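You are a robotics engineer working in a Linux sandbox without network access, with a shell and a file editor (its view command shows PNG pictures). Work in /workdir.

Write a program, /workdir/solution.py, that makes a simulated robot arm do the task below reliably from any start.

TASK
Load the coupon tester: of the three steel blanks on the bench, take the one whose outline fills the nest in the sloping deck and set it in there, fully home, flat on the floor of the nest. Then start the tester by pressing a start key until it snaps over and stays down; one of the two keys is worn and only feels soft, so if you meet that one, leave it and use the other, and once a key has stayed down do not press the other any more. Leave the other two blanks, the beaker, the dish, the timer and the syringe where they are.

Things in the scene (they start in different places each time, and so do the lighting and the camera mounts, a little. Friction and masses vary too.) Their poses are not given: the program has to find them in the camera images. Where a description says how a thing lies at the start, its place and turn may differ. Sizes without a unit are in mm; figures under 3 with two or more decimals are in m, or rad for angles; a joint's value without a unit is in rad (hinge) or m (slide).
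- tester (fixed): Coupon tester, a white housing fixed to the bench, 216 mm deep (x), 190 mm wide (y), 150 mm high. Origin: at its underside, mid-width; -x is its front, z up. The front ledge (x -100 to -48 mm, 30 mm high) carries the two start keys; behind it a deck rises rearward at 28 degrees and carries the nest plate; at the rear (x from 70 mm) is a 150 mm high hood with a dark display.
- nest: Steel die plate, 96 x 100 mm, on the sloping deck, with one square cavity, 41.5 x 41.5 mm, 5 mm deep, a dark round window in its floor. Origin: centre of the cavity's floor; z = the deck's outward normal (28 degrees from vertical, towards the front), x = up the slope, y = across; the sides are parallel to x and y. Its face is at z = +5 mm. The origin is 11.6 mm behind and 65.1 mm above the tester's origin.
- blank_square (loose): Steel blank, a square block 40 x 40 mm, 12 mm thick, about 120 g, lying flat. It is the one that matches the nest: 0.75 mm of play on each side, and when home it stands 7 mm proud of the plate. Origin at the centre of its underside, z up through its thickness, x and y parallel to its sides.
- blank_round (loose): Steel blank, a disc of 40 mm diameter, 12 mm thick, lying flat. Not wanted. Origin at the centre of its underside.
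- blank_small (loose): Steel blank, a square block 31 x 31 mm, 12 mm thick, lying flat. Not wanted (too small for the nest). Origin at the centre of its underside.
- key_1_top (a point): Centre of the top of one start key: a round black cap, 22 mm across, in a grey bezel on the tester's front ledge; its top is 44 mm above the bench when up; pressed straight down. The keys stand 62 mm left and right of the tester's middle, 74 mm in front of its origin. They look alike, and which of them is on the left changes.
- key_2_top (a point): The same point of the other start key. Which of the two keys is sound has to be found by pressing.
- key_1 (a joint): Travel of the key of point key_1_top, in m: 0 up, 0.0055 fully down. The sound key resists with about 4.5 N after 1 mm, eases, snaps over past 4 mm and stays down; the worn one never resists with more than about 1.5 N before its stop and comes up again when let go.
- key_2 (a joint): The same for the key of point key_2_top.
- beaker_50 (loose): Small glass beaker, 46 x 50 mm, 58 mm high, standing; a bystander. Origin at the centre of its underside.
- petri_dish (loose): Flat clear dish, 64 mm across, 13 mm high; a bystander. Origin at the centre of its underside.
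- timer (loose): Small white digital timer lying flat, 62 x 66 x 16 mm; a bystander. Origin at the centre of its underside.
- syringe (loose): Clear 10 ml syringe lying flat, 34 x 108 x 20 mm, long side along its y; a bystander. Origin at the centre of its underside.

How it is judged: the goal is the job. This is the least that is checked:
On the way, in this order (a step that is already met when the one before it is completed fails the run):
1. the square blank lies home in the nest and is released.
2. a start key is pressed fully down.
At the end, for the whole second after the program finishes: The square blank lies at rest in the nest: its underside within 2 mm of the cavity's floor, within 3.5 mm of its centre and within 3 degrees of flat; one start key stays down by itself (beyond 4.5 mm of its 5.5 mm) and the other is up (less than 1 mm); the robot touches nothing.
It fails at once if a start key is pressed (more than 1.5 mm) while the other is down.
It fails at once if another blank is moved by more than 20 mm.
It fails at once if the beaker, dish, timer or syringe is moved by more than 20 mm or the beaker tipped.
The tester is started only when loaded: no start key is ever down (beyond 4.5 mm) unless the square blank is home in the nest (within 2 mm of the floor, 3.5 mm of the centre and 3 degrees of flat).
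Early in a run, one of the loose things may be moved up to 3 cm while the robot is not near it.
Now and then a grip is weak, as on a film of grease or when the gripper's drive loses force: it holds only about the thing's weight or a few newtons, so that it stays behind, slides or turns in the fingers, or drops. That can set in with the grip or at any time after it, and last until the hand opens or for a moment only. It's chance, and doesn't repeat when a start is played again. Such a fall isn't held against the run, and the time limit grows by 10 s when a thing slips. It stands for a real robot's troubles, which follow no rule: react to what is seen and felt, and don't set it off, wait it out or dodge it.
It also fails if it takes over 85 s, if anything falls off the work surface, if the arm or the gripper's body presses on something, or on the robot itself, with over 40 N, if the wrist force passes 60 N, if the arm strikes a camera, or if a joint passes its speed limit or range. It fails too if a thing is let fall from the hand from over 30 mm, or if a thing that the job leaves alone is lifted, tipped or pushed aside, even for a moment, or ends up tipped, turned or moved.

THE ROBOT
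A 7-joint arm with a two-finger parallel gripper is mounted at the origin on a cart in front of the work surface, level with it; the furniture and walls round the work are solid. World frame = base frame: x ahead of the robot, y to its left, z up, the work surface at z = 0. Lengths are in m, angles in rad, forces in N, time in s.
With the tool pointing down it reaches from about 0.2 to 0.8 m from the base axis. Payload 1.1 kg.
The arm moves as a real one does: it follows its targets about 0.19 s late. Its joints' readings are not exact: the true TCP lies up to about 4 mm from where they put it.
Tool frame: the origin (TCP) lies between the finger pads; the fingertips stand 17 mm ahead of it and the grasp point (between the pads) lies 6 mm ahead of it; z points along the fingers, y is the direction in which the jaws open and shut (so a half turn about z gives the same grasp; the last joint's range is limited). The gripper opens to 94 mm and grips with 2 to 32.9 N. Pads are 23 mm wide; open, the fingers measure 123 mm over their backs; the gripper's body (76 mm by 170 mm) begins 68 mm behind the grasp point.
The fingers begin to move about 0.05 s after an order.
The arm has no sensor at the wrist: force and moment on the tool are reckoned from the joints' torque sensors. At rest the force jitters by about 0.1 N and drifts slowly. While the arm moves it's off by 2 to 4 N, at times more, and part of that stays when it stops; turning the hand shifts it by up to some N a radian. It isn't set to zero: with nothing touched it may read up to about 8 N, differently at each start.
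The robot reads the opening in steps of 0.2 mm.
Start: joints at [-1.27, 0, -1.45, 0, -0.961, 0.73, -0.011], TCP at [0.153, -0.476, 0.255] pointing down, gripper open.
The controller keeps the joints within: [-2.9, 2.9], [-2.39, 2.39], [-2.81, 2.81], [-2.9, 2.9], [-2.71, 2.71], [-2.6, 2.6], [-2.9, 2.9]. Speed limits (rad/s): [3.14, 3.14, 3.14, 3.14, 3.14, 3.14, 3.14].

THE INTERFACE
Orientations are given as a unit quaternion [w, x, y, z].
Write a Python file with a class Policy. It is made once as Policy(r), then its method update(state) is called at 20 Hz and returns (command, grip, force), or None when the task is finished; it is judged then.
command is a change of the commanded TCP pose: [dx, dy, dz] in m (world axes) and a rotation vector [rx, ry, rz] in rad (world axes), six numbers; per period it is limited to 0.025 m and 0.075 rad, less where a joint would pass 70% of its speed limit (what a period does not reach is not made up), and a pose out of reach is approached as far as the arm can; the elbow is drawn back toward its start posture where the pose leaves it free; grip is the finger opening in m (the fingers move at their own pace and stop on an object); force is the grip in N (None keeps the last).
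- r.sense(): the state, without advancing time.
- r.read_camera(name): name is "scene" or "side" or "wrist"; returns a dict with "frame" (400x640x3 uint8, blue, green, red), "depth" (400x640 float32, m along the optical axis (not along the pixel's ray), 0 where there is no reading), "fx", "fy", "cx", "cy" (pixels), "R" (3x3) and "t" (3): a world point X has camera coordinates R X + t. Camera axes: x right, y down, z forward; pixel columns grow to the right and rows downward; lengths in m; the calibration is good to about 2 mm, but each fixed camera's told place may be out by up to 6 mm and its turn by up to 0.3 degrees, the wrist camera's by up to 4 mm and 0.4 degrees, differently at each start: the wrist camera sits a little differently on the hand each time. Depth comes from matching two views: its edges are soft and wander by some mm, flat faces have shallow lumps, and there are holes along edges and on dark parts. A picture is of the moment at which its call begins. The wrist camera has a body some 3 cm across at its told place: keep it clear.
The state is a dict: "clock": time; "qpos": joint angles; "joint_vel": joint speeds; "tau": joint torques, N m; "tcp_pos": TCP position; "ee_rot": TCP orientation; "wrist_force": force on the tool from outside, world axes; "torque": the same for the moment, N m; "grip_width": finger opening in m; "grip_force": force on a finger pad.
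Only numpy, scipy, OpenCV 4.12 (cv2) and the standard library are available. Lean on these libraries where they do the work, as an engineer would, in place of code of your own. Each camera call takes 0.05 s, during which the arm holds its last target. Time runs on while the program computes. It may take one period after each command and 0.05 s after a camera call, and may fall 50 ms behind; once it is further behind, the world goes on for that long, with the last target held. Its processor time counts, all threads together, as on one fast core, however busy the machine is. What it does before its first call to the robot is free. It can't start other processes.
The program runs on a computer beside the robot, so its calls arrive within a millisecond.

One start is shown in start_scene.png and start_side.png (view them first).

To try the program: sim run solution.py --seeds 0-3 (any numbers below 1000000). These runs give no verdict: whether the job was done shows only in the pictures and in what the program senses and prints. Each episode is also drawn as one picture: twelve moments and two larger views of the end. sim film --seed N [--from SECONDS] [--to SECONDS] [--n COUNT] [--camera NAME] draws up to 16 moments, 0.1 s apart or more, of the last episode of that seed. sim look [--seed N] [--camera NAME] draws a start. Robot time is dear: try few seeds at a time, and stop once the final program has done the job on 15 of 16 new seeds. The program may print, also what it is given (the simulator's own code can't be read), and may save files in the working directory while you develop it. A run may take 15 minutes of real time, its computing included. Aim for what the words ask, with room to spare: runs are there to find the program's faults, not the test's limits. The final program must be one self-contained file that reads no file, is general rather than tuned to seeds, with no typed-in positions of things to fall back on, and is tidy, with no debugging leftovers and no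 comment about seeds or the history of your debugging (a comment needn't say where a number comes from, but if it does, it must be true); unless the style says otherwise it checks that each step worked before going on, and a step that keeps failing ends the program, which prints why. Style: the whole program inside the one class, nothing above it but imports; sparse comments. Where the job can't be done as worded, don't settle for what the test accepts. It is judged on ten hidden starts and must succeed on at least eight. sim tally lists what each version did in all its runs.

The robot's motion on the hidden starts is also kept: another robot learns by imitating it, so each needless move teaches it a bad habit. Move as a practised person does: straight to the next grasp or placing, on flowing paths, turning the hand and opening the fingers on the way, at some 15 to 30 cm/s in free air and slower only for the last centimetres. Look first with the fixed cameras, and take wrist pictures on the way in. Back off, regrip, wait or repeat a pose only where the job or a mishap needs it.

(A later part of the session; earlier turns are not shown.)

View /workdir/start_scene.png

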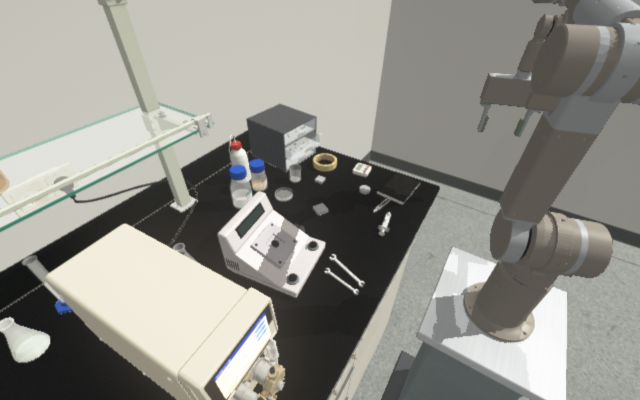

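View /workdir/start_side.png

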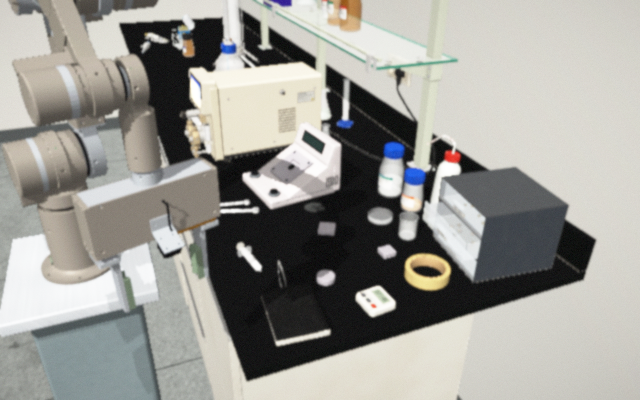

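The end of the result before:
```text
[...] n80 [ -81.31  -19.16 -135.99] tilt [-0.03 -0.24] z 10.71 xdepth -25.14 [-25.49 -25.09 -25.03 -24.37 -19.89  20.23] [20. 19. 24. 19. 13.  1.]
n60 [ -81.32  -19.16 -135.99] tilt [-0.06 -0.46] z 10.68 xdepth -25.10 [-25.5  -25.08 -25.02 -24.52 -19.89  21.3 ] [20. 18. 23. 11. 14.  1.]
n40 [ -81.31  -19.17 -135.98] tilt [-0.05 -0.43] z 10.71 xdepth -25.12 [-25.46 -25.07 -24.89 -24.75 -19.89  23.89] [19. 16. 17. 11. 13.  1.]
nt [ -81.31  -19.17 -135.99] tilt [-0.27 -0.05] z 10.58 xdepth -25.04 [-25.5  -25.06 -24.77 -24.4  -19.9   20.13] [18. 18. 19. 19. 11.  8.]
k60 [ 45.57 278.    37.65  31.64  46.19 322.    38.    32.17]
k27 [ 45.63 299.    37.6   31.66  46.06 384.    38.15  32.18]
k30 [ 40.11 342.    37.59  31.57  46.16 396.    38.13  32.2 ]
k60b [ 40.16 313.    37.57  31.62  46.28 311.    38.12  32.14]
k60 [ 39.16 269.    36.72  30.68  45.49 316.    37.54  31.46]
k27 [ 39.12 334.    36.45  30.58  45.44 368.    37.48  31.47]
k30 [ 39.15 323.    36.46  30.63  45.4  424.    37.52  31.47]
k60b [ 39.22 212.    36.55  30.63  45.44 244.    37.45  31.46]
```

```bash
cd /workdir; cat > lag.py <<'E'
import pickle,numpy as np
from scipy.optimize import least_squares
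log,pics=pickle.load(open('d/ex1.pkl','rb'))
t=np.array([l[1]['clock'] for l in log]);m=np.array([l[1]['tcp_pos'] for l in log]);c=np.array([l[2] for l in log]);tag=np.array([l[0] for l in log])
k=np.isin(tag,['tob','ton','tok','lift'])
n=np.round(t/.05).astype(int)
# command issued at tick i is c[i+1]
C=np.array([c[min(np.searchsorted(n,j,side='right'),len(c)-1)] for j in range(n[-1]+1)])
A=np.stack([C[np.maximum(n-j,0)] for j in range(1,11)],-1)
k&=t<30
w=np.linalg.lstsq((A[k]-A[k][...,3:4]).reshape(-1,10),(m[k]-A[k][...,3]-[0,-.0004,.0007]).ravel(),rcond=None)[0];w[3]+=1-w.sum();print(w.round(2))
for W in ([0,0,.2,.8,0,0,0,0,0,0],[0,.15,.25,.3,.2,.1,0,0,0,0],[.1,.18,.2,.18,.14,.1,.06,.04,0,0],w):
    e=(m-A@np.array(W))[k];print(e.std(0)*1000,abs(e).max(0)*1000)
E
python3 lag.py
```

```text
[-0.14  0.22  0.28  0.23  0.17  0.11  0.06  0.02  0.02  0.04]
[3.14062878 3.45470516 2.09853469] [15.64148936 13.36879106  8.51344141]
[2.93527947 3.19998495 1.96998971] [13.06857299 10.25288779  8.26329239]
[2.9561368  3.30386809 2.11097826] [12.6333837  10.07047529  8.54682633]
[1.54115767 1.10204765 1.11552005] [5.23083364 3.95884156 4.98249371]
```

```bash
cd /workdir; cat > solution.py <<'E'
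import cv2
import numpy as np
from scipy.interpolate import BPoly
from scipy.optimize import least_squares
from scipy.spatial.transform import Rotation
from scipy.special import expit


class Policy:
    """Sets the square blank in the tester's nest and presses the sound start key.

    Poses are 4x4 matrices. Blank and nest frames have z out of their faces and x
    towards the wrist camera. Each step is a generator that yields once a period.
    """

    SIDE, THICK, CAVITY = 0.040, 0.012, 0.005
    SLOPE = np.radians(28)
    NEST = (0.0116, 0.0, 0.0651)
    KEYS = ((-0.074, -0.062, 0.044), (-0.074, 0.062, 0.044))
    PROFILE = ((-0.100, -0.048, 0.068, 0.089, 0.116), (0.030, 0.030, 0.092, 0.150, 0.150))
    BOLT = (0.039, 0.041, 0.006)
    # Mid-point of the top edge of the hand's bracket, for a wrist camera at its told place.
    BRACKET = (-0.0186, 0.0101, 0.0586)
    TIP = 0.017
    # The fingertips stay 1 mm clear of the nest plate when the blank is home.
    GRASP_HEIGHT = TIP + CAVITY + 0.001
    OPEN, FORCE = 0.056, 30.0
    SPEED, TURN_RATE, ACCEL, BRAKE = 0.25, 1.1, 0.7, 0.3
    LAGS = np.array([0.10, 0.15, 0.20, 0.20, 0.25, 0.30, 0.45])

    def __init__(self, r):
        self.r = r
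        self.rng = np.random.default_rng(0)
        self.state = r.sense()
        self.target = self.hand()
        self.sent = self.hand()
        self.goal = self.hand()
        self.trim = np.zeros(3)
        self.history = [(self.state["clock"], *self.sent[:3, 3])]
        self.grip = self.state["grip_width"]
        self.speed = 0.0
        self.last_picture = 0.0
        self.steps = self.job()

    def update(self, state):
        self.state = state
        try:
            next(self.steps)
        except StopIteration:
            return None
        except RuntimeError as why:
            print("Stopped:", why)
            return None
        move = self.clip(self.target[:3, 3] + self.trim - self.sent[:3, 3], 0.0245)
        turn = self.clip(self.rotvec(self.target, self.sent), 0.074)
        self.sent = self.nudged(self.sent, move, turn)
        self.history = self.history[-15:] + [(self.state["clock"], *self.sent[:3, 3])]
        return np.r_[move, turn], self.grip, self.FORCE

    # ---- The job

    def job(self):
        self.survey()
        for _ in range(5):
            if (yield from self.pick()) and (yield from self.load()):
                yield from self.start_tester()
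                return
            yield from self.find_again()
        raise RuntimeError("the blank was not in the nest after five tries")

    def pick(self):
        self.grip = self.OPEN
        self.seen = False
        self.goal = self.best_grasp(self.obstacles)
        for _ in range(3):
            high = self.target[2, 3] - self.goal[2, 3]
            if (yield from self.travel(0.0, np.clip(0.9 * high, 0.06, 0.2), self.watch_blank)):
                break
            if not self.seen:
                return False
        else:
            return False
        yield from self.settle()
        self.grip = 0.0
        for _ in range(16):
            yield
            if self.state["grip_force"] > 0.5 * self.FORCE:
                break
        self.held = np.linalg.inv(self.hand()) @ self.blank
        self.held[1, 3] = 0.0
        self.origin = self.target.copy()
        self.sideways = []
        return abs(self.state["grip_width"] - self.SIDE) < 0.003

    def load(self):
        hover = self.pose((0, 0, self.CAVITY + 0.012))
        self.nest_seen = False
        self.last_picture = 0.0
        self.goal = self.nest @ hover @ np.linalg.inv(self.held)
        if (yield from self.travel(0.14, 0.13, lambda: self.watch_carry(hover), end_speed=0.04)):
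            for offset in ((0, 0), (0, 0), (1, 0), (0, 1), (0, -1), (-1, 0), (1, 1), (1, -1)):
                yield from self.lower(0.0008 * np.array(offset))
                self.look_at_load()
                if self.dropped() or self.held is None:
                    break
                if self.corner_heights(self.hand() @ self.held).max() < self.CAVITY - 0.0015:
                    return (yield from self.release())
                if not self.well_held():
                    break
                print("The blank met the rim; aiming again.")
                yield from self.back_off()
        if not self.dropped():
            print("The blank sits badly in the fingers; setting it down.")
            yield from self.put_back()
        return False

    def lower(self, offset):
        """Lowers the held blank along the nest's axis until it is stopped."""
        normal = self.nest[:3, 2]
        height = self.in_nest(self.target @ self.held)[2]
        forces, pictures, waited = [], [0.012, 0.04], 0
        while height > -0.003 and not self.dropped():
            at = self.in_nest(self.hand() @ self.held)
            if pictures and self.CAVITY + 0.002 < at[2] < pictures[-1]:
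                pictures.pop()
                self.look_at_load()
                if not self.well_held():
                    return
                if not self.nest_seen:
                    raise RuntimeError("the wrist camera cannot find the nest")
            forces.append(self.state["wrist_force"] @ normal)
            if at[2] < 0.010 and forces[-1] - np.median(forces[-12:]) > 4.0:
                break
            speed = np.clip(4.0 * (height - self.CAVITY), 0.010, 0.04)
            astray = np.linalg.norm(at[:2] - offset) > 0.0003
            if astray and at[2] > self.CAVITY and height < self.CAVITY + 0.002 and waited < 20:
                speed, waited = 0.002, waited + 1
            if height < 0:
                speed = 0.006
            height -= speed * self.elapsed()
            self.target = self.nest @ self.pose((*offset, height)) @ np.linalg.inv(self.held)
            if at[2] > self.CAVITY + 0.0003:
                self.correct_drift(across=normal)
            yield
        self.ease(normal)
        yield

    def back_off(self):
        normal = self.nest[:3, 2]
        rise = self.CAVITY + 0.006 - self.corner_heights(self.target @ self.held).min()
        self.goal = self.nudged(self.target, rise * normal)
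        yield from self.travel()
        for _ in range(20):
            if (self.goal[:3, 3] - self.state["tcp_pos"]) @ normal < 0.002:
                break
            yield

    def release(self):
        """Lets go and heads for the first key, checking on the way that the blank stayed home."""
        self.grip = self.OPEN
        for _ in range(10):
            yield
            if self.state["grip_width"] > self.SIDE + 0.006:
                break
        self.blank = self.nest.copy()
        self.home = None
        self.goal = self.over_key(0, 0.005)
        yield from self.travel(0.085, 0.06, self.watch_retreat, end_speed=0.02)
        return bool(self.home)

    def put_back(self):
        self.goal = self.nudged(self.origin, 0.015 * -self.origin[:3, 2])
        if (yield from self.travel(0.06, 0.1, self.dropped, end_speed=0.015)):
            rest = self.state["wrist_force"][2]
            while self.state["wrist_force"][2] - rest < 5.0 and not self.dropped():
                if (self.origin[:3, 3] - self.target[:3, 3]) @ self.origin[:3, 2] <= 0:
                    break
                self.target = self.nudged(self.target, 0.015 * self.elapsed() * self.origin[:3, 2])
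                yield
            yield from self.settle()
            self.grip = self.OPEN
            for _ in range(4):
                yield

    def find_again(self):
        """Looks for the blank below the hand, then with the fixed cameras, then round the tester."""
        print("Looking for the blank again.")
        self.grip = self.OPEN
        here, tester = self.hand(), self.tester()
        below = self.pose((*here[:2, 3], max(here[2, 3], 0.13)), np.arctan2(-here[1, 0], -here[0, 0]))
        if abs((np.linalg.inv(tester) @ here)[1, 3]) < 0.12:
            below = tester @ self.pose((-0.12, 0, 0.17))
        lookouts = [below, None] + [tester @ self.pose((x, y, 0.2))
                                    for x, y in ((-0.12, -0.17), (-0.24, -0.12), (-0.24, 0.05))]
        for lookout in lookouts:
            if lookout is None:
                found = self.square_on_bench([self.fixed_view(name) for name in ("scene", "side")])
                if found is None:
                    continue
                lookout = self.pose((*found[:2, 3], 0.15), np.arctan2(found[1, 3], found[0, 3]))
            self.goal = lookout @ self.pose(pitch=np.pi)
            yield from self.travel(0.03, 0.01)
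            yield from self.settle()
            view = self.wrist_view()
            squares = self.squares(view)
            if squares:
                self.blank = squares[0]
                self.obstacles = np.vstack([self.obstacles, self.clutter(view, 0.005)])
                self.obstacles = self.without_blank(self.obstacles, 0.008)
                return
        raise RuntimeError("the square blank is not to be seen lying on a face")

    def start_tester(self):
        key = 0
        for _ in range(4):
            snapped = yield from self.press(key)
            self.key_down = None
            following = key if snapped else 1 - key
            self.goal = self.over_key(following, 0.04 if snapped else 0.005)
            arrived = yield from self.travel(0.0 if snapped else 0.05, 0.0 if snapped else 0.04,
                                             lambda: self.watch_key(key, snapped),
                                             end_speed=0.0 if snapped else 0.02)
            if snapped or not arrived:
                yield from self.settle()
                self.watch_key(key, snapped)
            if snapped if self.key_down is None else self.key_down:
                print("The tester is loaded and started.")
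                return
            key = following
            if snapped:
                self.goal = self.over_key(key, 0.005)
                yield from self.travel(end_speed=0.02)
        raise RuntimeError("neither start key stays down")

    def press(self, key):
        """Pushes a key to its stop with the shut fingers; tells whether it was felt to snap."""
        top = self.over_key(key, 0.0)[2, 3]
        wrist, peak, snapped = [], 0.0, False
        while self.target[2, 3] > top - 0.013:
            wrist.append(self.state["wrist_force"][2])
            # Each of the two shut fingers bears half of the push.
            push = 2 * self.state["grip_force"]
            peak = max(peak, push)
            snapped = snapped or (peak > 2.8 and push < 0.4 * peak)
            if push > (2.5 if snapped else 6.5) or wrist[-1] - np.median(wrist) > 11.0:
                break
            speed = 0.02 if self.target[2, 3] > top + 0.001 else 0.009
            self.target = self.nudged(self.target, (0, 0, -speed * self.elapsed()))
            yield
        self.ease(np.array([0.0, 0.0, 1.0]))
        return snapped

    # ---- Watching on the way; a true result breaks off the move

    def watch_blank(self):
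        hand = self.hand()
        away = np.linalg.norm(hand[:3, 3] - self.goal[:3, 3])
        if away < 0.055 and not self.seen:
            return True
        if not 0.04 < away < 0.27 or not self.picture_due(0.25):
            return False
        view = self.wrist_view()
        near = [s for s in self.squares(view) if np.linalg.norm(s[:3, 3] - self.blank[:3, 3]) < 0.06]
        if near:
            self.blank, self.seen = near[0], True
            before = self.goal
            self.obstacles = self.without_blank(self.obstacles, 0.012)
            self.goal = self.best_grasp(np.vstack([self.obstacles, self.clutter(view, 0.005)]), before)
            return np.linalg.norm(self.rotvec(self.goal, before)) > 0.9
        face = self.top_face(view, self.blank, 0.004) if self.seen else None
        if face is not None:
            rise = (face[:3, 3] - self.blank[:3, 3]) @ self.blank[:3, 2] * self.blank[:3, 2]
            self.blank, self.goal = self.nudged(self.blank, rise), self.nudged(self.goal, rise)
        return False

    def watch_carry(self, hover):
        if self.dropped():
            return True
        if self.picture_due(0.35):
            self.look_at_load()
            if not self.well_held():
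                return True
            self.goal = self.nest @ hover @ np.linalg.inv(self.held)
        return False

    def watch_retreat(self):
        clear = self.in_nest(self.hand())[2] - self.TIP - self.THICK
        if clear > 0.004:
            self.grip = 0.0
        if self.home is None and clear > 0.02 and self.picture_due(0.15):
            face = self.top_face(self.wrist_view(), self.nest, 0.014)
            if face is not None:
                self.home = np.abs(self.corner_heights(face)).max() < 0.0025
        return self.home is not None and not self.home

    def watch_key(self, key, snapped):
        clear = self.state["tcp_pos"][2] - self.over_key(key, 0.0)[2, 3]
        if self.key_down is None and clear > 0.010 and self.picture_due(0.15):
            view = self.wrist_view()
            points = self.into(self.tester() @ self.pose(self.KEYS[key]), view["points"][view["valid"]])
            points = points[np.abs(points).max(axis=1) < 0.025]
            radius = np.hypot(points[:, 0], points[:, 1])
            cap = points[(radius < 0.007) & (points[:, 2] < 0.005), 2]
            ledge = points[(radius > 0.019) & (radius < 0.024), 2]
            if min(len(cap), len(ledge)) > 30:
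                self.key_down = np.median(cap) - np.median(ledge) < 0.011
        return bool(self.key_down) and not snapped

    def look_at_load(self):
        view = self.wrist_view()
        self.held = self.blank_in_hand(view)
        if np.linalg.norm(view["hand"][:3, 3] - self.nest[:3, 3]) < 0.17:
            nest = self.measure_nest(view)
            if nest is not None:
                self.nest, self.nest_seen = nest, True

    def dropped(self):
        return self.state["grip_width"] < self.SIDE - 0.005

    def well_held(self):
        if self.held is None:
            return False
        tips = self.into(self.held, np.array([[-0.008, 0, self.TIP], [0.008, 0, self.TIP]]))
        return (self.held[2, 2] < -np.cos(np.radians(10)) and abs(self.held[0, 3]) < 0.012
                and 0.003 < tips[:, 2].min() < self.THICK - 0.002)

    # ---- Motion

    def travel(self, rise=0.0, drop=0.0, watch=None, end_speed=0.0):
        """Flows to self.goal, leaving and arriving along the fingers. The goal may shift meanwhile."""
        planned = self.goal.copy()
        along, path, turned, turn = self.route(rise, drop)
        limit = np.minimum(self.SPEED, self.TURN_RATE / (np.linalg.norm(turn) * np.gradient(turned, along) + 1e-9))
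        start, shift, done, self.speed = self.target.copy(), np.zeros(6), 0.0, 0.0
        while done < along[-1]:
            if watch is not None and watch():
                return False
            dt, left = self.elapsed(), along[-1] - done
            braking = np.sqrt(max(end_speed, 0.01) ** 2 + 2 * self.BRAKE * max(left - self.speed * dt, 0))
            self.speed = min(self.speed + self.ACCEL * dt, braking, np.interp(done, along, limit))
            step = min(self.speed * dt, left)
            done = along[-1] if step == left else done + step
            wanted = np.r_[self.goal[:3, 3] - planned[:3, 3], self.rotvec(self.goal, planned)]
            shift += (wanted - shift) * max(dt / 0.25, step / left)
            place = np.array([np.interp(done, along, axis) for axis in path.T])
            on_path = self.nudged(start, place - start[:3, 3], turn * np.interp(done, along, turned))
            self.target = self.nudged(on_path, shift[:3], shift[3:])
            yield
        return True

    def route(self, rise, drop):
        """A Bezier path to the goal, arched as high as it takes to clear what stands between."""
        start, goal = self.target, self.goal
        turn = self.rotvec(goal, start)
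        for extra in (0.0, 0.04, 0.08, 0.12, 0.16):
            out, back = -start[:3, 2] * (rise + extra), -goal[:3, 2] * (drop + 0.5 * extra)
            knots = np.array([start[:3, 3], start[:3, 3] + out, goal[:3, 3] + back,
                              goal[:3, 3] + 0.4 * back, goal[:3, 3]])
            path = BPoly(knots[:, None], [0, 1])(np.linspace(0, 1, 80))
            along = np.r_[0, np.cumsum(np.linalg.norm(np.diff(path, axis=0), axis=1) + 1e-7)]
            begin = min(0.2 * rise, 0.2 * along[-1])
            share = np.clip((along - begin) / (0.82 * along[-1] - begin), 0, 1)
            turned = share * share * (3 - 2 * share)
            between = [i for i in range(0, 80, 5) if 0.05 < along[i] < along[-1] - 0.05]
            if all(self.clearance(self.nudged(start, path[i] - path[0], turn * turned[i]),
                                  self.obstacles, solid=True) > 0.015 for i in between):
                break
        return along, path, turned, turn

    def settle(self):
        for _ in range(14):
            if np.linalg.norm(self.state["tcp_pos"] - self.target[:3, 3]) < 0.0007:
                return
            self.correct_drift()
            yield

    def correct_drift(self, across=np.zeros(3)):
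        """Trims the command by how far the arm stands from where its lag alone would put it."""
        history = np.array(self.history)
        times = self.state["clock"] - self.LAGS
        expected = np.array([np.interp(times, history[:, 0], axis).mean() for axis in history.T[1:]])
        change = 0.25 * (self.clip(expected - self.state["tcp_pos"], 0.003) - self.trim)
        self.trim += change - (change @ across) * across

    def ease(self, normal):
        """Takes back what the command has run ahead of a stopped hand."""
        ahead = (self.state["tcp_pos"] - self.target[:3, 3]) @ normal
        self.target = self.nudged(self.target, max(ahead - 0.0005, 0) * normal)

    def elapsed(self):
        self.state = self.r.sense()
        return float(np.clip(self.state["clock"] - self.history[-1][0], 0.05, 0.1))

    def best_grasp(self, obstacles, chosen=None):
        """Of the four grasps, the one with room for the hand that takes the least turning."""
        obstacles = self.without_blank(obstacles, 0.005)
        at_nest = self.nest @ self.pose(pitch=np.pi)

        def cost(grasp):
            turns = [np.linalg.norm(self.rotvec(grasp, other)) for other in (self.target, at_nest)]
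            kept = chosen is not None and np.linalg.norm(self.rotvec(grasp, chosen)) < 0.75
            cramped = max(0.010 - self.clearance(grasp, obstacles), 0)
            return np.linalg.norm(turns) + 400 * cramped - 1.0 * kept + 10 * (turns[1] > 2.4)

        return min((self.blank @ self.pose((0, 0, self.GRASP_HEIGHT), k * np.pi / 2, np.pi)
                    for k in range(4)), key=cost)

    def clearance(self, hand, obstacles, solid=False):
        """Room round the fingers, the body and the camera; room below them counts treble."""
        points = obstacles[np.abs(obstacles[:, :2] - hand[:2, 3]).max(axis=1) < 0.16]
        if len(points) < 4:
            return 1.0
        x, y, z = self.into(hand, points).T
        if solid:
            fingers = [np.abs(x) - 0.02, np.abs(y) - self.OPEN / 2 - 0.0145, 3 * (z - self.GRASP_HEIGHT)]
        else:
            fingers = [np.abs(x) - 0.0115, np.abs(np.abs(y) - self.OPEN / 2 - 0.007) - 0.0075, 3 * (z - self.TIP)]
        body = [np.abs(x) - 0.038, np.abs(y) - 0.085, 3 * (z + 0.062)]
        bracket = [np.abs(x + 0.04) - 0.018, np.abs(y) - 0.02, 3 * (z + 0.075)]
        camera = [np.abs(x + 0.07) - 0.032, np.abs(y + 0.019) - 0.021, 3 * (z + 0.115)]
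        room = np.min([np.max(box, axis=0) for box in (fingers, body, bracket, camera)], axis=0)
        return np.partition(room, 3)[3]

    def without_blank(self, points, margin):
        local = self.into(self.blank, points)
        return points[(np.abs(local[:, :2]).max(axis=1) > self.SIDE / 2 + margin) | (local[:, 2] > 0.02)]

    # ---- Fixed cameras

    def survey(self):
        views = [self.fixed_view(name) for name in ("scene", "side")]
        self.calibrate_wrist()
        points = np.vstack([view["points"][view["steady"]] for view in views])
        self.nest = self.find_tester(points) @ self.pose(self.NEST, pitch=-self.SLOPE)
        self.blank = self.square_on_bench(views)
        if self.blank is None:
            raise RuntimeError("the fixed cameras show no 40 mm square blank")
        self.obstacles = self.without_blank(np.vstack([self.clutter(view, 0.008) for view in views]), 0.014)

    def fixed_view(self, name):
        """A picture with its points, their heights taken from the bench as this camera sees it."""
        view = self.with_points(self.r.read_camera(name))
        points = view["points"][::3, ::3][view["valid"][::3, ::3]]
        points = points[self.in_reach(points) & (np.abs(points[:, 2]) < 0.018)]
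        terms = np.c_[points[:, :2], np.ones(len(points))]
        inside = np.abs(points[:, 2] - np.median(points[:, 2])) < 0.006
        for _ in range(3):
            view["bench"] = np.linalg.lstsq(terms[inside], points[inside, 2], rcond=None)[0]
            inside = np.abs(terms @ view["bench"] - points[:, 2]) < 0.003
        view["points"][..., 2] -= view["points"][..., :2] @ view["bench"][:2] + view["bench"][2]
        return view

    def find_tester(self, points):
        """Matches the tester's height profile against a height map of the bench."""
        cell, corner = 0.005, np.array([0.15, -0.65])
        points = points[self.in_reach(points) & (points[:, 2] < 0.25)]
        heights = np.zeros((170, 260), np.float32)
        np.maximum.at(heights, tuple(np.round((points[:, :2] - corner) / cell).astype(int).T), points[:, 2])
        heights = cv2.medianBlur(heights, 3)
        gx, gy = np.mgrid[-32:33, -32:33] * cell
        matches = []
        for yaw in np.radians(np.arange(-51, 52, 3)):
            x, y = gx * np.cos(yaw) + gy * np.sin(yaw), gy * np.cos(yaw) - gx * np.sin(yaw)
            model = np.interp(x, *self.PROFILE, left=0) * (np.abs(y) < 0.095)
            mask = (np.abs(y) < 0.115) & (x > -0.12) & (x < 0.1)
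            misfit = cv2.matchTemplate(heights, model.astype(np.float32), cv2.TM_SQDIFF, mask=mask.astype(np.float32))
            least, _, (j, i), _ = cv2.minMaxLoc(misfit)
            matches.append((least / mask.sum(), yaw, corner + (np.array([i, j]) + 32) * cell))
        least, yaw, place = min(matches, key=lambda match: match[0])
        if least > 0.03 ** 2:
            raise RuntimeError("the fixed cameras do not show the tester")

        def misfit_of(q):
            local = self.into(self.pose((q[0], q[1], 0), q[2]), top)
            return local[:, 2] - np.interp(local[:, 0], *self.PROFILE)

        local = self.into(self.pose((*place, 0), yaw), points)
        beside_plate = (np.abs(local[:, 1]) > 0.058) & (local[:, 0] > -0.045)
        top = points[(beside_plate | (local[:, 0] > 0.066)) & (np.abs(local[:, 1]) < 0.085)
                     & (local[:, 0] < 0.09) & (local[:, 2] > 0.025)]
        shifted = lambda q: (place[0] + q[0] * np.cos(yaw), place[1] + q[0] * np.sin(yaw), yaw + q[1])
        fit = least_squares(lambda q: misfit_of(shifted(q)), [0, 0], loss="soft_l1", f_scale=0.002, max_nfev=10)
        x, y, yaw = shifted(fit.x)
        return self.pose((x, y, 0), yaw)

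    def square_on_bench(self, views):
        """The bright blob, as high as a blank, that the 40 mm square explains best."""
        best, found = 0.85, None
        for view in views:
            grey, height = view["grey"], view["points"][..., 2]
            dark = np.median(grey[view["valid"] & (np.abs(height) < 0.003) & self.in_reach(view["points"])])
            count, labels, stats, _ = cv2.connectedComponentsWithStats((grey > dark + 22).astype(np.uint8))
            for label in range(1, count):
                left, upper, wide, tall, area = stats[label]
                if not 30 < area < 2000:
                    continue
                box = np.s_[max(upper - 3, 0):upper + tall + 3, max(left - 3, 0):left + wide + 3]
                blob = labels[box] == label
                points = view["points"][box][blob & view["valid"][box]]
                if len(points) < 8 or not 0.004 < np.percentile(points[:, 2], 75) < 0.017:
                    continue
                around = (cv2.dilate(blob.astype(np.uint8), np.ones((7, 7))) > 0) & (blob | (labels[box] == 0))
                bench = points[:, :2].mean(axis=0) @ view["bench"][:2] + view["bench"][2]
                rays, eye = view["rays"][box][around], view["eye"]
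                cuts = np.array([(eye + rays * (bench + z - eye[2]) / rays[:, 2:])[:, :2] @ [1, 1j]
                                 for z in np.linspace(self.THICK, 0, 4)])
                inner = cuts[1][blob[around]]
                centre = inner.mean()
                if not 0.012 < np.std(inner) < 0.028 or not self.in_reach(np.array([centre.real, centre.imag])):
                    continue
                blur = 0.55 * np.linalg.norm(eye - [centre.real, centre.imag, 0]) / view["fx"]
                fits = [self.fit_outline(cuts, grey[box][around], blur, centre, half, is_round)
                        for half, is_round in ((0.02, False), (0.02, True), (0.0155, False))]
                (x, y, yaw), misfit = fits[0]
                ratio = misfit / min(fits[1][1], fits[2][1])
                if misfit < 0.13 and ratio < best:
                    best, found = ratio, self.pose((x, y, 0), yaw)
        return found

    @staticmethod
    def fit_outline(cuts, grey, blur, centre, half, is_round):
        """Fits a blurred prism to pixels whose rays cut the planes from its top to its foot at `cuts`."""
        def misfit(q):
            local = (cuts - complex(q[0], q[1])) * np.exp(-1j * q[2])
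            outside = (np.abs(local) if is_round else np.maximum(np.abs(local.real), np.abs(local.imag))) - half
            top, whole = expit(-outside[0] / blur), expit(-outside.min(axis=0) / blur)
            parts = np.c_[1 - whole, top, whole - top]
            bench, face, flank = np.linalg.solve(parts.T @ parts + 1e-6 * np.eye(3), parts.T @ grey)
            flank = np.clip(flank, bench + 0.15 * (face - bench), 1.5 * face)
            return (parts @ [bench, face, flank] - grey) / max(face - bench, 5)

        start = min(([centre.real, centre.imag, yaw] for yaw in np.arange(6) * np.pi / 12),
                    key=lambda q: np.sum(misfit(q) ** 2))
        fit = least_squares(misfit, start, x_scale=[0.002, 0.002, 0.1], method="lm", max_nfev=8)
        return fit.x, np.sqrt(np.mean(fit.fun ** 2))

    def clutter(self, view, floor):
        """What stands on the bench, thinned to one point in 4 mm."""
        points = view["points"][view["steady"]]
        points = points[(points[:, 2] > floor) & (points[:, 2] < 0.3) & self.in_reach(points)]
        if "hand" in view:
            points = points[::3]
            points = points[self.into(view["hand"], points)[:, 2] > self.TIP + 0.015]
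        cells = np.round(points / 0.004).astype(np.int64) @ [1 << 20, 1 << 10, 1]
        return points[np.unique(cells, return_index=True)[1]]

    # ---- Wrist camera

    def calibrate_wrist(self):
        """Finds how the camera sits on the hand from where it sees the hand's own bracket."""
        view = self.r.read_camera("wrist")
        told = np.eye(4)
        told[:3, :3], told[:3, 3] = view["R"], view["t"]
        self.mount = told @ self.hand()
        near = ((view["depth"] > 0.03) & (view["depth"] < 0.069)).astype(np.uint8)
        near[345:] = 0
        count, labels, stats, _ = cv2.connectedComponentsWithStats(cv2.morphologyEx(near, cv2.MORPH_OPEN, np.ones((3, 3))))
        if count < 2:
            raise RuntimeError("the wrist camera does not see the hand")
        points = (self.pixel_rays(view) * view["depth"][..., None])[labels == 1 + np.argmax(stats[1:, 4])]
        edge = np.percentile(points[:, 1], 1)
        points = points[points[:, 1] < edge + 0.01]
        self.mount_error = np.array([np.percentile(points[:, 0], [1, 99]).mean(), edge,
                                     np.median(points[:, 2])]) - self.BRACKET

    def wrist_view(self):
        view = self.r.read_camera("wrist")
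        self.last_picture = self.state["clock"]
        told = np.eye(4)
        told[:3, :3], told[:3, 3] = view["R"], view["t"]
        return self.with_points(dict(view, t=view["t"] + self.mount_error, hand=np.linalg.inv(told) @ self.mount))

    def picture_due(self, interval):
        return self.state["clock"] - self.last_picture >= interval

    def squares(self, view):
        """Poses of the flat 40 mm square faces in full view, on the bench or on the tester."""
        depth, weight = view["depth"], view["valid"].astype(np.float32)
        fine, coarse = (cv2.GaussianBlur(depth, (0, 0), s) / (cv2.GaussianBlur(weight, (0, 0), s) + 1e-6)
                        for s in (1.2, 2.4))
        flat = ((np.abs(fine - coarse) < 0.0005) & (fine > 0.17)).astype(np.uint8)
        count, labels, stats, _ = cv2.connectedComponentsWithStats(cv2.morphologyEx(flat, cv2.MORPH_OPEN, np.ones((5, 5))))
        found = []
        for label in np.flatnonzero((stats[:, 4] > 120) & (stats[:, 4] < 6000)):
            left, upper, wide, tall, area = stats[label]
            if min(left, upper, depth.shape[1] - left - wide, depth.shape[0] - upper - tall) < 10:
                continue
            box = np.s_[upper - 10:upper + tall + 10, left - 10:left + wide + 10]
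            patch, valid, points = labels[box] == label, view["valid"][box], view["points"][box]
            core = points[patch & valid]
            if len(core) < 100 or not 0.007 < core[:, 2].mean() < 0.11 or np.ptp(core, axis=0).max() > 0.06:
                continue
            face = self.laid_on(self.pose(core.mean(axis=0)), core)
            local = self.into(face, points)
            on_face = (valid & (local[..., 2] > -0.003) & (local[..., 2] < 0.003)).astype(np.uint8)
            pieces = cv2.connectedComponents(cv2.morphologyEx(on_face, cv2.MORPH_OPEN, np.ones((2, 2))))[1]
            top = (pieces == np.median(pieces[patch & valid])) & (on_face > 0)
            hidden = (cv2.dilate(top.astype(np.uint8), np.ones((7, 7))) > 0) & valid & (depth[box] < 0.17)
            if face[2, 2] < 0.7 or top.sum() < 100 or hidden.sum() > 10:
                continue
            outline = cv2.convexHull(local[top][:, :2].astype(np.float32))
            sides = np.array(cv2.minAreaRect(outline)[1])
            if np.abs(sides - self.SIDE).max() > 0.004 or cv2.contourArea(outline) < 0.87 * sides.prod():
                continue
            spots = local[top][:, :2] @ [1, 1j]
            centre = spots.mean()
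            square = face @ self.pose((centre.real, centre.imag, -self.THICK), np.angle(-np.sum((spots - centre) ** 4)) / 4)
            is_nest_floor = np.linalg.norm(self.in_nest(square) + [0, 0, self.THICK]) < 0.008
            if not is_nest_floor:
                found.append(square)
        return found

    def top_face(self, view, blank, band):
        """The blank's pose moved on to the top face that is seen within `band` of where it should be."""
        points = self.points_near(view, blank, 0.03)
        local = self.into(blank, points)
        points = points[(np.abs(local[:, :2]).max(axis=1) < 0.015) & (np.abs(local[:, 2] - self.THICK) < band)]
        if len(points) < 300:
            return None
        return self.laid_on(blank @ self.pose((0, 0, self.THICK)), points) @ self.pose((0, 0, -self.THICK))

    def blank_in_hand(self, view):
        """The held blank's pose in the tool frame: its top and front from depth, its sides from the picture."""
        top = view["hand"] @ self.pose((0, 0, self.GRASP_HEIGHT - self.THICK), pitch=np.pi)
        points = self.points_near(view, top, 0.045)
        local = self.into(top, points)
        between = (np.abs(local[:, 1]) < 0.016) & (np.abs(local[:, 0]) < 0.04) & (np.abs(local[:, 2]) < 0.02)
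        points, local = points[between], local[between]
        middle = np.abs(local[:, 0]) < 0.018
        if middle.sum() < 150:
            return None
        top = self.laid_on(top, points[middle])
        local = self.into(top, points)
        edge = np.percentile(local[np.abs(local[:, 2]) < 0.001, 0], 99)
        front = local[(local[:, 2] < -0.0025) & (local[:, 2] > -0.006) & (np.abs(local[:, 0] - edge) < 0.003)]
        if len(front) < 40:
            return None
        skew, edge = np.polyfit(front[:, 1], front[:, 0], 1)
        top = top @ self.pose((edge, 0, 0), -skew) @ self.pose((-self.SIDE / 2, 0, 0))
        across = np.linspace(-0.0025, 0.0025, 51)
        sides = []
        for side in (-self.SIDE / 2, self.SIDE / 2):
            strip = self.rectified(view, top, np.linspace(0.011, 0.018, 14), side + across)
            slope = np.abs(cv2.GaussianBlur(np.gradient(strip, axis=1), (0, 0), 2.5)).mean(axis=0)
            weight = np.maximum(slope - 0.6 * slope.max(), 1e-9)
            sides.append(weight @ across / weight.sum() if slope.max() > 1.5 else np.nan)
        if abs(sides[0] - sides[1]) < 0.0006:
            self.sideways.append(np.mean(sides))
        sideways = np.median(self.sideways) if self.sideways else 0.0
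        self.dbg = (sides, skew)
        return np.linalg.inv(view["hand"]) @ top @ self.pose((0, sideways, -self.THICK))

    def measure_nest(self, view):
        """The nest's pose from the plane of its plate and the plate's two upper bolts."""
        nest = self.nest
        for reach in (0.016, 0.003):
            bolts = [self.find_bolt(view, nest, side * self.BOLT[1], reach) for side in (-1, 1)]
            if bolts[0] is None or bolts[1] is None:
                return None
            span, middle = bolts[1] - bolts[0], (bolts[0] + bolts[1]) / 2
            if abs(np.linalg.norm(span) - 2 * self.BOLT[1]) > 0.0005 + 0.2 * reach:
                return None
            face = nest @ self.pose((*middle, self.CAVITY), np.arctan2(-span[0], span[1])) @ self.pose((-self.BOLT[0], 0, 0))
            if reach > 0.01:
                points = self.points_near(view, face, 0.05)
                local = self.into(face, points)
                ring = np.abs(local[:, :2]).max(axis=1)
                beside_fingers = (local[:, 0] > 0.026) | (np.abs(local[:, 1]) > 0.026) & (local[:, 0] > 0.016)
                close = self.in_nest(view["hand"])[2] < 0.045
                plate = (ring > 0.026) & (ring < 0.044) & (np.abs(local[:, 2]) < 0.009) & (beside_fingers | (not close))
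                if plate.sum() < 300:
                    return None
                face = self.laid_on(face, points[plate])
            nest = face @ self.pose((0, 0, -self.CAVITY))
        return nest if abs(np.arccos(nest[2, 2]) - self.SLOPE) < 0.04 else None

    def find_bolt(self, view, nest, y, reach):
        """Where the dark socket of a bolt head lies in the nest's plane, within `reach` of its place."""
        pitch, rim = 0.0003, 20
        steps = np.arange(-round(reach / pitch) - rim, round(reach / pitch) + rim + 1) * pitch
        image = self.rectified(view, nest @ self.pose((self.BOLT[0], y, self.BOLT[2])), steps, steps)
        grid = np.mgrid[-rim:rim + 1, -rim:rim + 1] * pitch
        radius = np.hypot(*grid)
        model = np.interp(radius, [0.0012, 0.0024, 0.0036, 0.0048], [0, 0.5, 0.55, 1]).astype(np.float32)
        _, score, _, (j, i) = cv2.minMaxLoc(cv2.matchTemplate(np.log(image + 8), model, cv2.TM_CCOEFF_NORMED))
        if score < 0.65:
            return None
        patch = image[i:i + 2 * rim + 1, j:j + 2 * rim + 1]
        level = 0.4 * patch[radius < 0.001].mean() + 0.6 * np.median(patch[(radius > 0.0024) & (radius < 0.0034)])
        weight = np.maximum(level - patch, 1e-6) * (radius < 0.003)
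        return np.array([self.BOLT[0] + steps[i + rim], y + steps[j + rim]]) + (grid * weight).sum(axis=(1, 2)) / weight.sum()

    def laid_on(self, frame, points):
        """The frame tipped, and moved along its z, on to the plane that most of the points lie in."""
        local = self.into(frame, points[::max(len(points) // 2500, 1)])
        terms = np.c_[local[:, :2], np.ones(len(local))]
        picks = self.rng.integers(len(local), size=(40, 3))
        planes = (np.linalg.pinv(terms[picks]) @ local[picks, 2:])[..., 0]
        plane = planes[np.argmax((np.abs(planes @ terms.T - local[:, 2]) < 0.0008).sum(axis=1))]
        for _ in range(3):
            inside = np.abs(terms @ plane - local[:, 2]) < 0.001
            plane = np.linalg.lstsq(terms[inside], local[inside, 2], rcond=None)[0]
        slope = np.hypot(plane[0], plane[1]) + 1e-12
        tip = np.array([plane[1], -plane[0], 0]) * np.arctan(slope) / slope
        return frame @ self.nudged(np.eye(4), (0, 0, plane[2]), tip)

    # ---- Pictures and points

    @staticmethod
    def pixel_rays(view):
        rays = np.ones((*view["depth"].shape, 3), np.float32)
        rays[..., 0] = (np.arange(rays.shape[1]) - view["cx"]) / view["fx"]
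        rays[..., 1] = (np.arange(rays.shape[0])[:, None] - view["cy"]) / view["fy"]
        return rays

    def with_points(self, view):
        depth, eye = view["depth"], -view["t"] @ view["R"]
        rays = cv2.transform(self.pixel_rays(view), view["R"].T)
        spread = cv2.morphologyEx(depth, cv2.MORPH_GRADIENT, np.ones((3, 3)))
        return dict(view, eye=eye, rays=rays, points=rays * depth[..., None] + eye.astype(np.float32),
                    valid=depth > 0, steady=(depth > 0) & (spread < 0.025 * depth),
                    grey=cv2.cvtColor(view["frame"].astype(np.float32), cv2.COLOR_BGR2GRAY))

    @staticmethod
    def project(view, points):
        local = points @ view["R"].T + view["t"]
        return (local[..., :2] / local[..., 2:] * [view["fx"], view["fy"]] + [view["cx"], view["cy"]]).astype(np.float32)

    def points_near(self, view, frame, radius):
        u, v = self.project(view, frame[:3, 3])
        size = 1.6 * radius * view["fx"] / np.linalg.norm(frame[:3, 3] - view["eye"])
        box = tuple(slice(max(int(c - size), 0), max(int(c + size), 0)) for c in (v, u))
        return view["points"][box][view["valid"][box]]

    def rectified(self, view, frame, xs, ys):
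        points = frame[:3, 3] + xs[:, None, None] * frame[:3, 0] + ys[:, None] * frame[:3, 1]
        image = cv2.remap(view["grey"], self.project(view, points), None, cv2.INTER_CUBIC, borderMode=cv2.BORDER_REPLICATE)
        return np.maximum(image, 0)

    # ---- Frames

    def hand(self):
        hand = self.pose(self.state["tcp_pos"])
        hand[:3, :3] = Rotation.from_quat(self.state["ee_rot"], scalar_first=True).as_matrix()
        return hand

    def tester(self):
        tester = self.nest @ np.linalg.inv(self.pose(self.NEST, pitch=-self.SLOPE))
        return self.pose(tester[:3, 3], np.arctan2(-tester[0, 1], tester[1, 1]))

    def over_key(self, key, gap):
        return self.tester() @ self.pose(np.add(self.KEYS[key], (0, 0, self.TIP + gap)), pitch=np.pi)

    def in_nest(self, frame):
        return self.into(self.nest, frame[:3, 3])

    def corner_heights(self, blank):
        corners = np.array([[x, y, 0] for x in (-0.5, 0.5) for y in (-0.5, 0.5)]) * self.SIDE
        return self.into(self.nest, corners @ blank[:3, :3].T + blank[:3, 3])[:, 2]

    @staticmethod
    def in_reach(points):
        return (points[..., 0] > 0.27) & (points[..., 0] < 0.9) & (np.abs(points[..., 1]) < 0.5)

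    @staticmethod
    def pose(place=(0, 0, 0), yaw=0.0, pitch=0.0):
        frame = np.eye(4)
        frame[:3, :3], frame[:3, 3] = Rotation.from_euler("ZY", [yaw, pitch]).as_matrix(), place
        return frame

    @staticmethod
    def nudged(frame, move, turn=(0, 0, 0)):
        frame = frame.copy()
        frame[:3, :3] = Rotation.from_rotvec(turn).as_matrix() @ frame[:3, :3]
        frame[:3, 3] += move
        return frame

    @staticmethod
    def rotvec(to, start):
        return Rotation.from_matrix(to[:3, :3] @ start[:3, :3].T).as_rotvec()

    @staticmethod
    def into(frame, points):
        return (points - frame[:3, 3]) @ frame[:3, :3]

    @staticmethod
    def clip(vector, limit):
        return vector * min(1.0, limit / (np.linalg.norm(vector) + 1e-12))
E
cat > off.py <<'E'
import pickle,glob,time,numpy as np
from solution import Policy,Rotation
np.set_printoptions(precision=2,suppress=True,linewidth=200)
class R:
    def __init__(s,d): s.d=d
    def sense(s): return s.d['st']
    def read_camera(s,n): return s.d[n]
def show(T,ref=None):
    if T is None: return None
    if ref is not None: T=np.linalg.inv(ref)@T
    return np.r_[T[:3,3]*1000,Rotation.from_matrix(T[:3,:3]).as_euler('ZYX',degrees=True)]
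if __name__=='__main__':
  for f in sorted(glob.glob('d/s*.pkl'))[::-1]:
    r=R(pickle.load(open(f,'rb')));p=Policy(r);t=time.time();p.survey();t=time.time()-t
    t1=time.time();p.goal=p.best_grasp(p.obstacles);p.route(0,.2)
    print('%.2f %.3f'%(t,time.time()-t1),show(p.nest),show(p.blank),len(p.obstacles),show(p.goal@p.pose(pitch=np.pi))[3],np.array([p.clearance(p.blank@p.pose((0,0,.023),k*np.pi/2,np.pi),p.obstacles) for k in range(4)])*1000)
  log,pics=pickle.load(open('d/ex1.pkl','rb'));p.sideways=[]
  for i,(tag,c,st) in enumerate(pics):
    if c['fx']!=pics[0][1]['fx']: continue
    r.d['wrist']=c;t=time.time();v=p.wrist_view();t1=time.time()
    if i<10 or i>23: o=[show(s) for s in p.squares(v)],(show(p.top_face(v,p.pose((.4985,-.1545,0),.86),.004)) if i<10 else '')
    else:
        h=p.blank_in_hand(v);n=p.measure_nest(v)
        if n is not None:p.nest=n
        o=show(h,p.pose(pitch=np.pi)),np.array(p.dbg[0])*1000,show(n)
    print(tag,'%.3f %.3f'%(t1-t,time.time()-t1),*o)
E
OMP_NUM_THREADS=1 OPENBLAS_NUM_THREADS=1 python3 off.py
```

```text
1.53 0.076 [621.9  111.14  65.1  -11.78 -28.    -0.  ] [557.07 -39.77   0.    13.46   0.     0.  ] 32020 -76.54139524444987 [14.33  9.75 14.33  9.75]
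1.52 0.076 [629.59 167.33  65.1   -6.45 -28.    -0.  ] [ 671.81 -194.36    0.     14.01    0.      0.  ] 30820 14.01292093025839 [13.21 -0.82 18.06 -0.82]
1.19 0.079 [562.6  115.9   65.1    2.89 -28.    -0.  ] [ 599.28 -219.06    0.     59.06    0.      0.  ] 31839 -30.93791803305998 [42.67 11.67 42.67 11.67]
1.06 0.064 [606.59 133.6   65.1   12.38 -28.    -0.  ] [ 664.64 -130.59    0.     55.      0.      0.  ] 32107 -34.9984230223268 [22.53 27.69 22.53 27.69]
1.39 0.041 [594.26 177.11  65.1  -11.31 -28.     0.  ] [ 593.1  -209.96    0.     59.58    0.      0.  ] 31577 -30.418192081552544 [50.34 19.41 50.34 19.41]
1.15 0.050 [571.91  95.8   65.1  -13.44 -28.    -0.  ] [ 491.17 -154.64    0.     50.02    0.      0.  ] 31595 -39.97925505649211 [28.99 50.57 28.99 50.57]
tob_mv 0.014 0.021 [] [ 498.48 -154.58    0.13   49.27    0.35   -0.16]
tob_mv 0.012 0.022 [] [ 498.57 -154.62    0.75   49.27    0.21   -0.64]
tob_mv 0.015 0.028 [array([ 500.28, -157.69,    0.63,  -38.05,   -0.95,   -0.05])] [ 498.68 -154.6     0.6    49.28   -0.21   -0.96]
tob_mv 0.012 0.030 [array([ 501.67, -156.56,    0.04,  -39.24,   -0.44,    0.1 ])] [ 498.57 -154.47    0.04   49.27   -0.33   -0.17]
b130 0.013 0.035 [array([ 502.32, -156.04,   -0.13,  -39.62,   -0.31,    0.29])] [ 498.55 -154.56   -0.17   49.27    0.08   -0.36]
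b90 0.013 0.038 [array([ 502.21, -156.32,   -0.29,  -38.04,   -0.27,    0.42])] [ 498.62 -154.45   -0.28   49.28   -0.55   -0.3 ]
b60 0.014 0.034 [array([ 502.35, -156.41,   -0.32,  -38.6 ,   -0.38,    0.06])] [ 498.57 -154.52   -0.34   49.27   -0.15   -0.32]
b40 0.012 0.027 [] [ 498.58 -154.5    -0.4    49.27   -0.24   -0.27]
touch 0.011 0.021 [] [ 498.59 -154.54   -0.48   49.27   -0.15   -0.46]
pre 0.012 0.021 [] [ 498.57 -154.52   -0.44   49.27   -0.14   -0.31]
gr 0.012 0.031 [  6.75  -0.07 -24.53   0.46  -0.48   0.25] [0.05 0.03] None
lift 0.015 0.027 [  6.75   0.03 -24.51   0.21  -0.21   0.3 ] [ 0.1  -0.01] None
ton_mv 0.012 0.024 [  6.66  -0.01 -24.47   0.53  -0.04   0.61] [ 0.14 -0.02] None
ton_mv 0.013 0.024 [  6.75  -0.28 -24.47   1.17  -0.21   0.39] [0.19 0.07] None
ton_mv 0.011 0.051 [  6.68   0.01 -24.5    0.31  -0.32   0.31] [0.07  nan] [579.48  98.56  66.24 -13.31 -28.4    0.32]
ton_mv 0.012 0.049 [  6.75  -0.18 -24.48   0.74  -0.24   0.15] [0.63  nan] [579.95  99.54  66.28 -13.17 -28.36   0.28]
n110 0.013 0.051 [  6.75   0.14 -24.47  -0.09  -0.1    0.25] [0.53 0.13] [579.99  99.58  66.23 -13.02 -28.32   0.17]
n80 0.013 0.053 [  6.75   0.02 -24.51   0.31  -0.23   0.17] [ 0.54 -0.05] [579.79  99.48  65.96 -13.15 -28.28   0.27]
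n60 0.013 0.056 [  6.74   0.15 -24.47   0.17  -0.53   0.36] [0.57 0.15] [579.6   99.31  65.86 -13.06 -28.21   0.23]
n40 0.014 0.032 [  6.71   0.01 -24.52   0.69  -0.17   0.32] [0.6  0.03] [579.57  99.23  65.69 -13.1  -28.42   0.25]
nt 0.007 0.033 [  6.61  -0.   -24.41   0.43   0.11   0.08] [-0.1   0.23] [579.55  99.13  65.45 -13.1  -28.56   0.24]
rel 0.007 0.032 None [-0.1   0.23] [579.52  99.08  65.49 -13.08 -28.59   0.21]
after 0.007 0.012 [] 
k60 0.007 0.009 [] 
k27 0.007 0.010 [] 
kd 0.009 0.009 [] 
k30 0.007 0.009 [] 
k60b 0.010 0.010 [] 
k60 0.007 0.012 [array([450.18, 139.81,  -0.86,  -0.28,  -0.73,   0.54])] 
k27 0.008 0.013 [array([449.69, 139.78,  -0.91,  -0.32,  -0.45,  -0.09])] 
kd 0.007 0.012 [] 
k30 0.008 0.012 [array([449.51, 140.16,  -0.88,   0.15,  -0.39,   0.11])] 
k60b 0.007 0.015 [array([450.07, 139.63,  -0.91,   0.5 ,  -0.83,  -0.08])]
```

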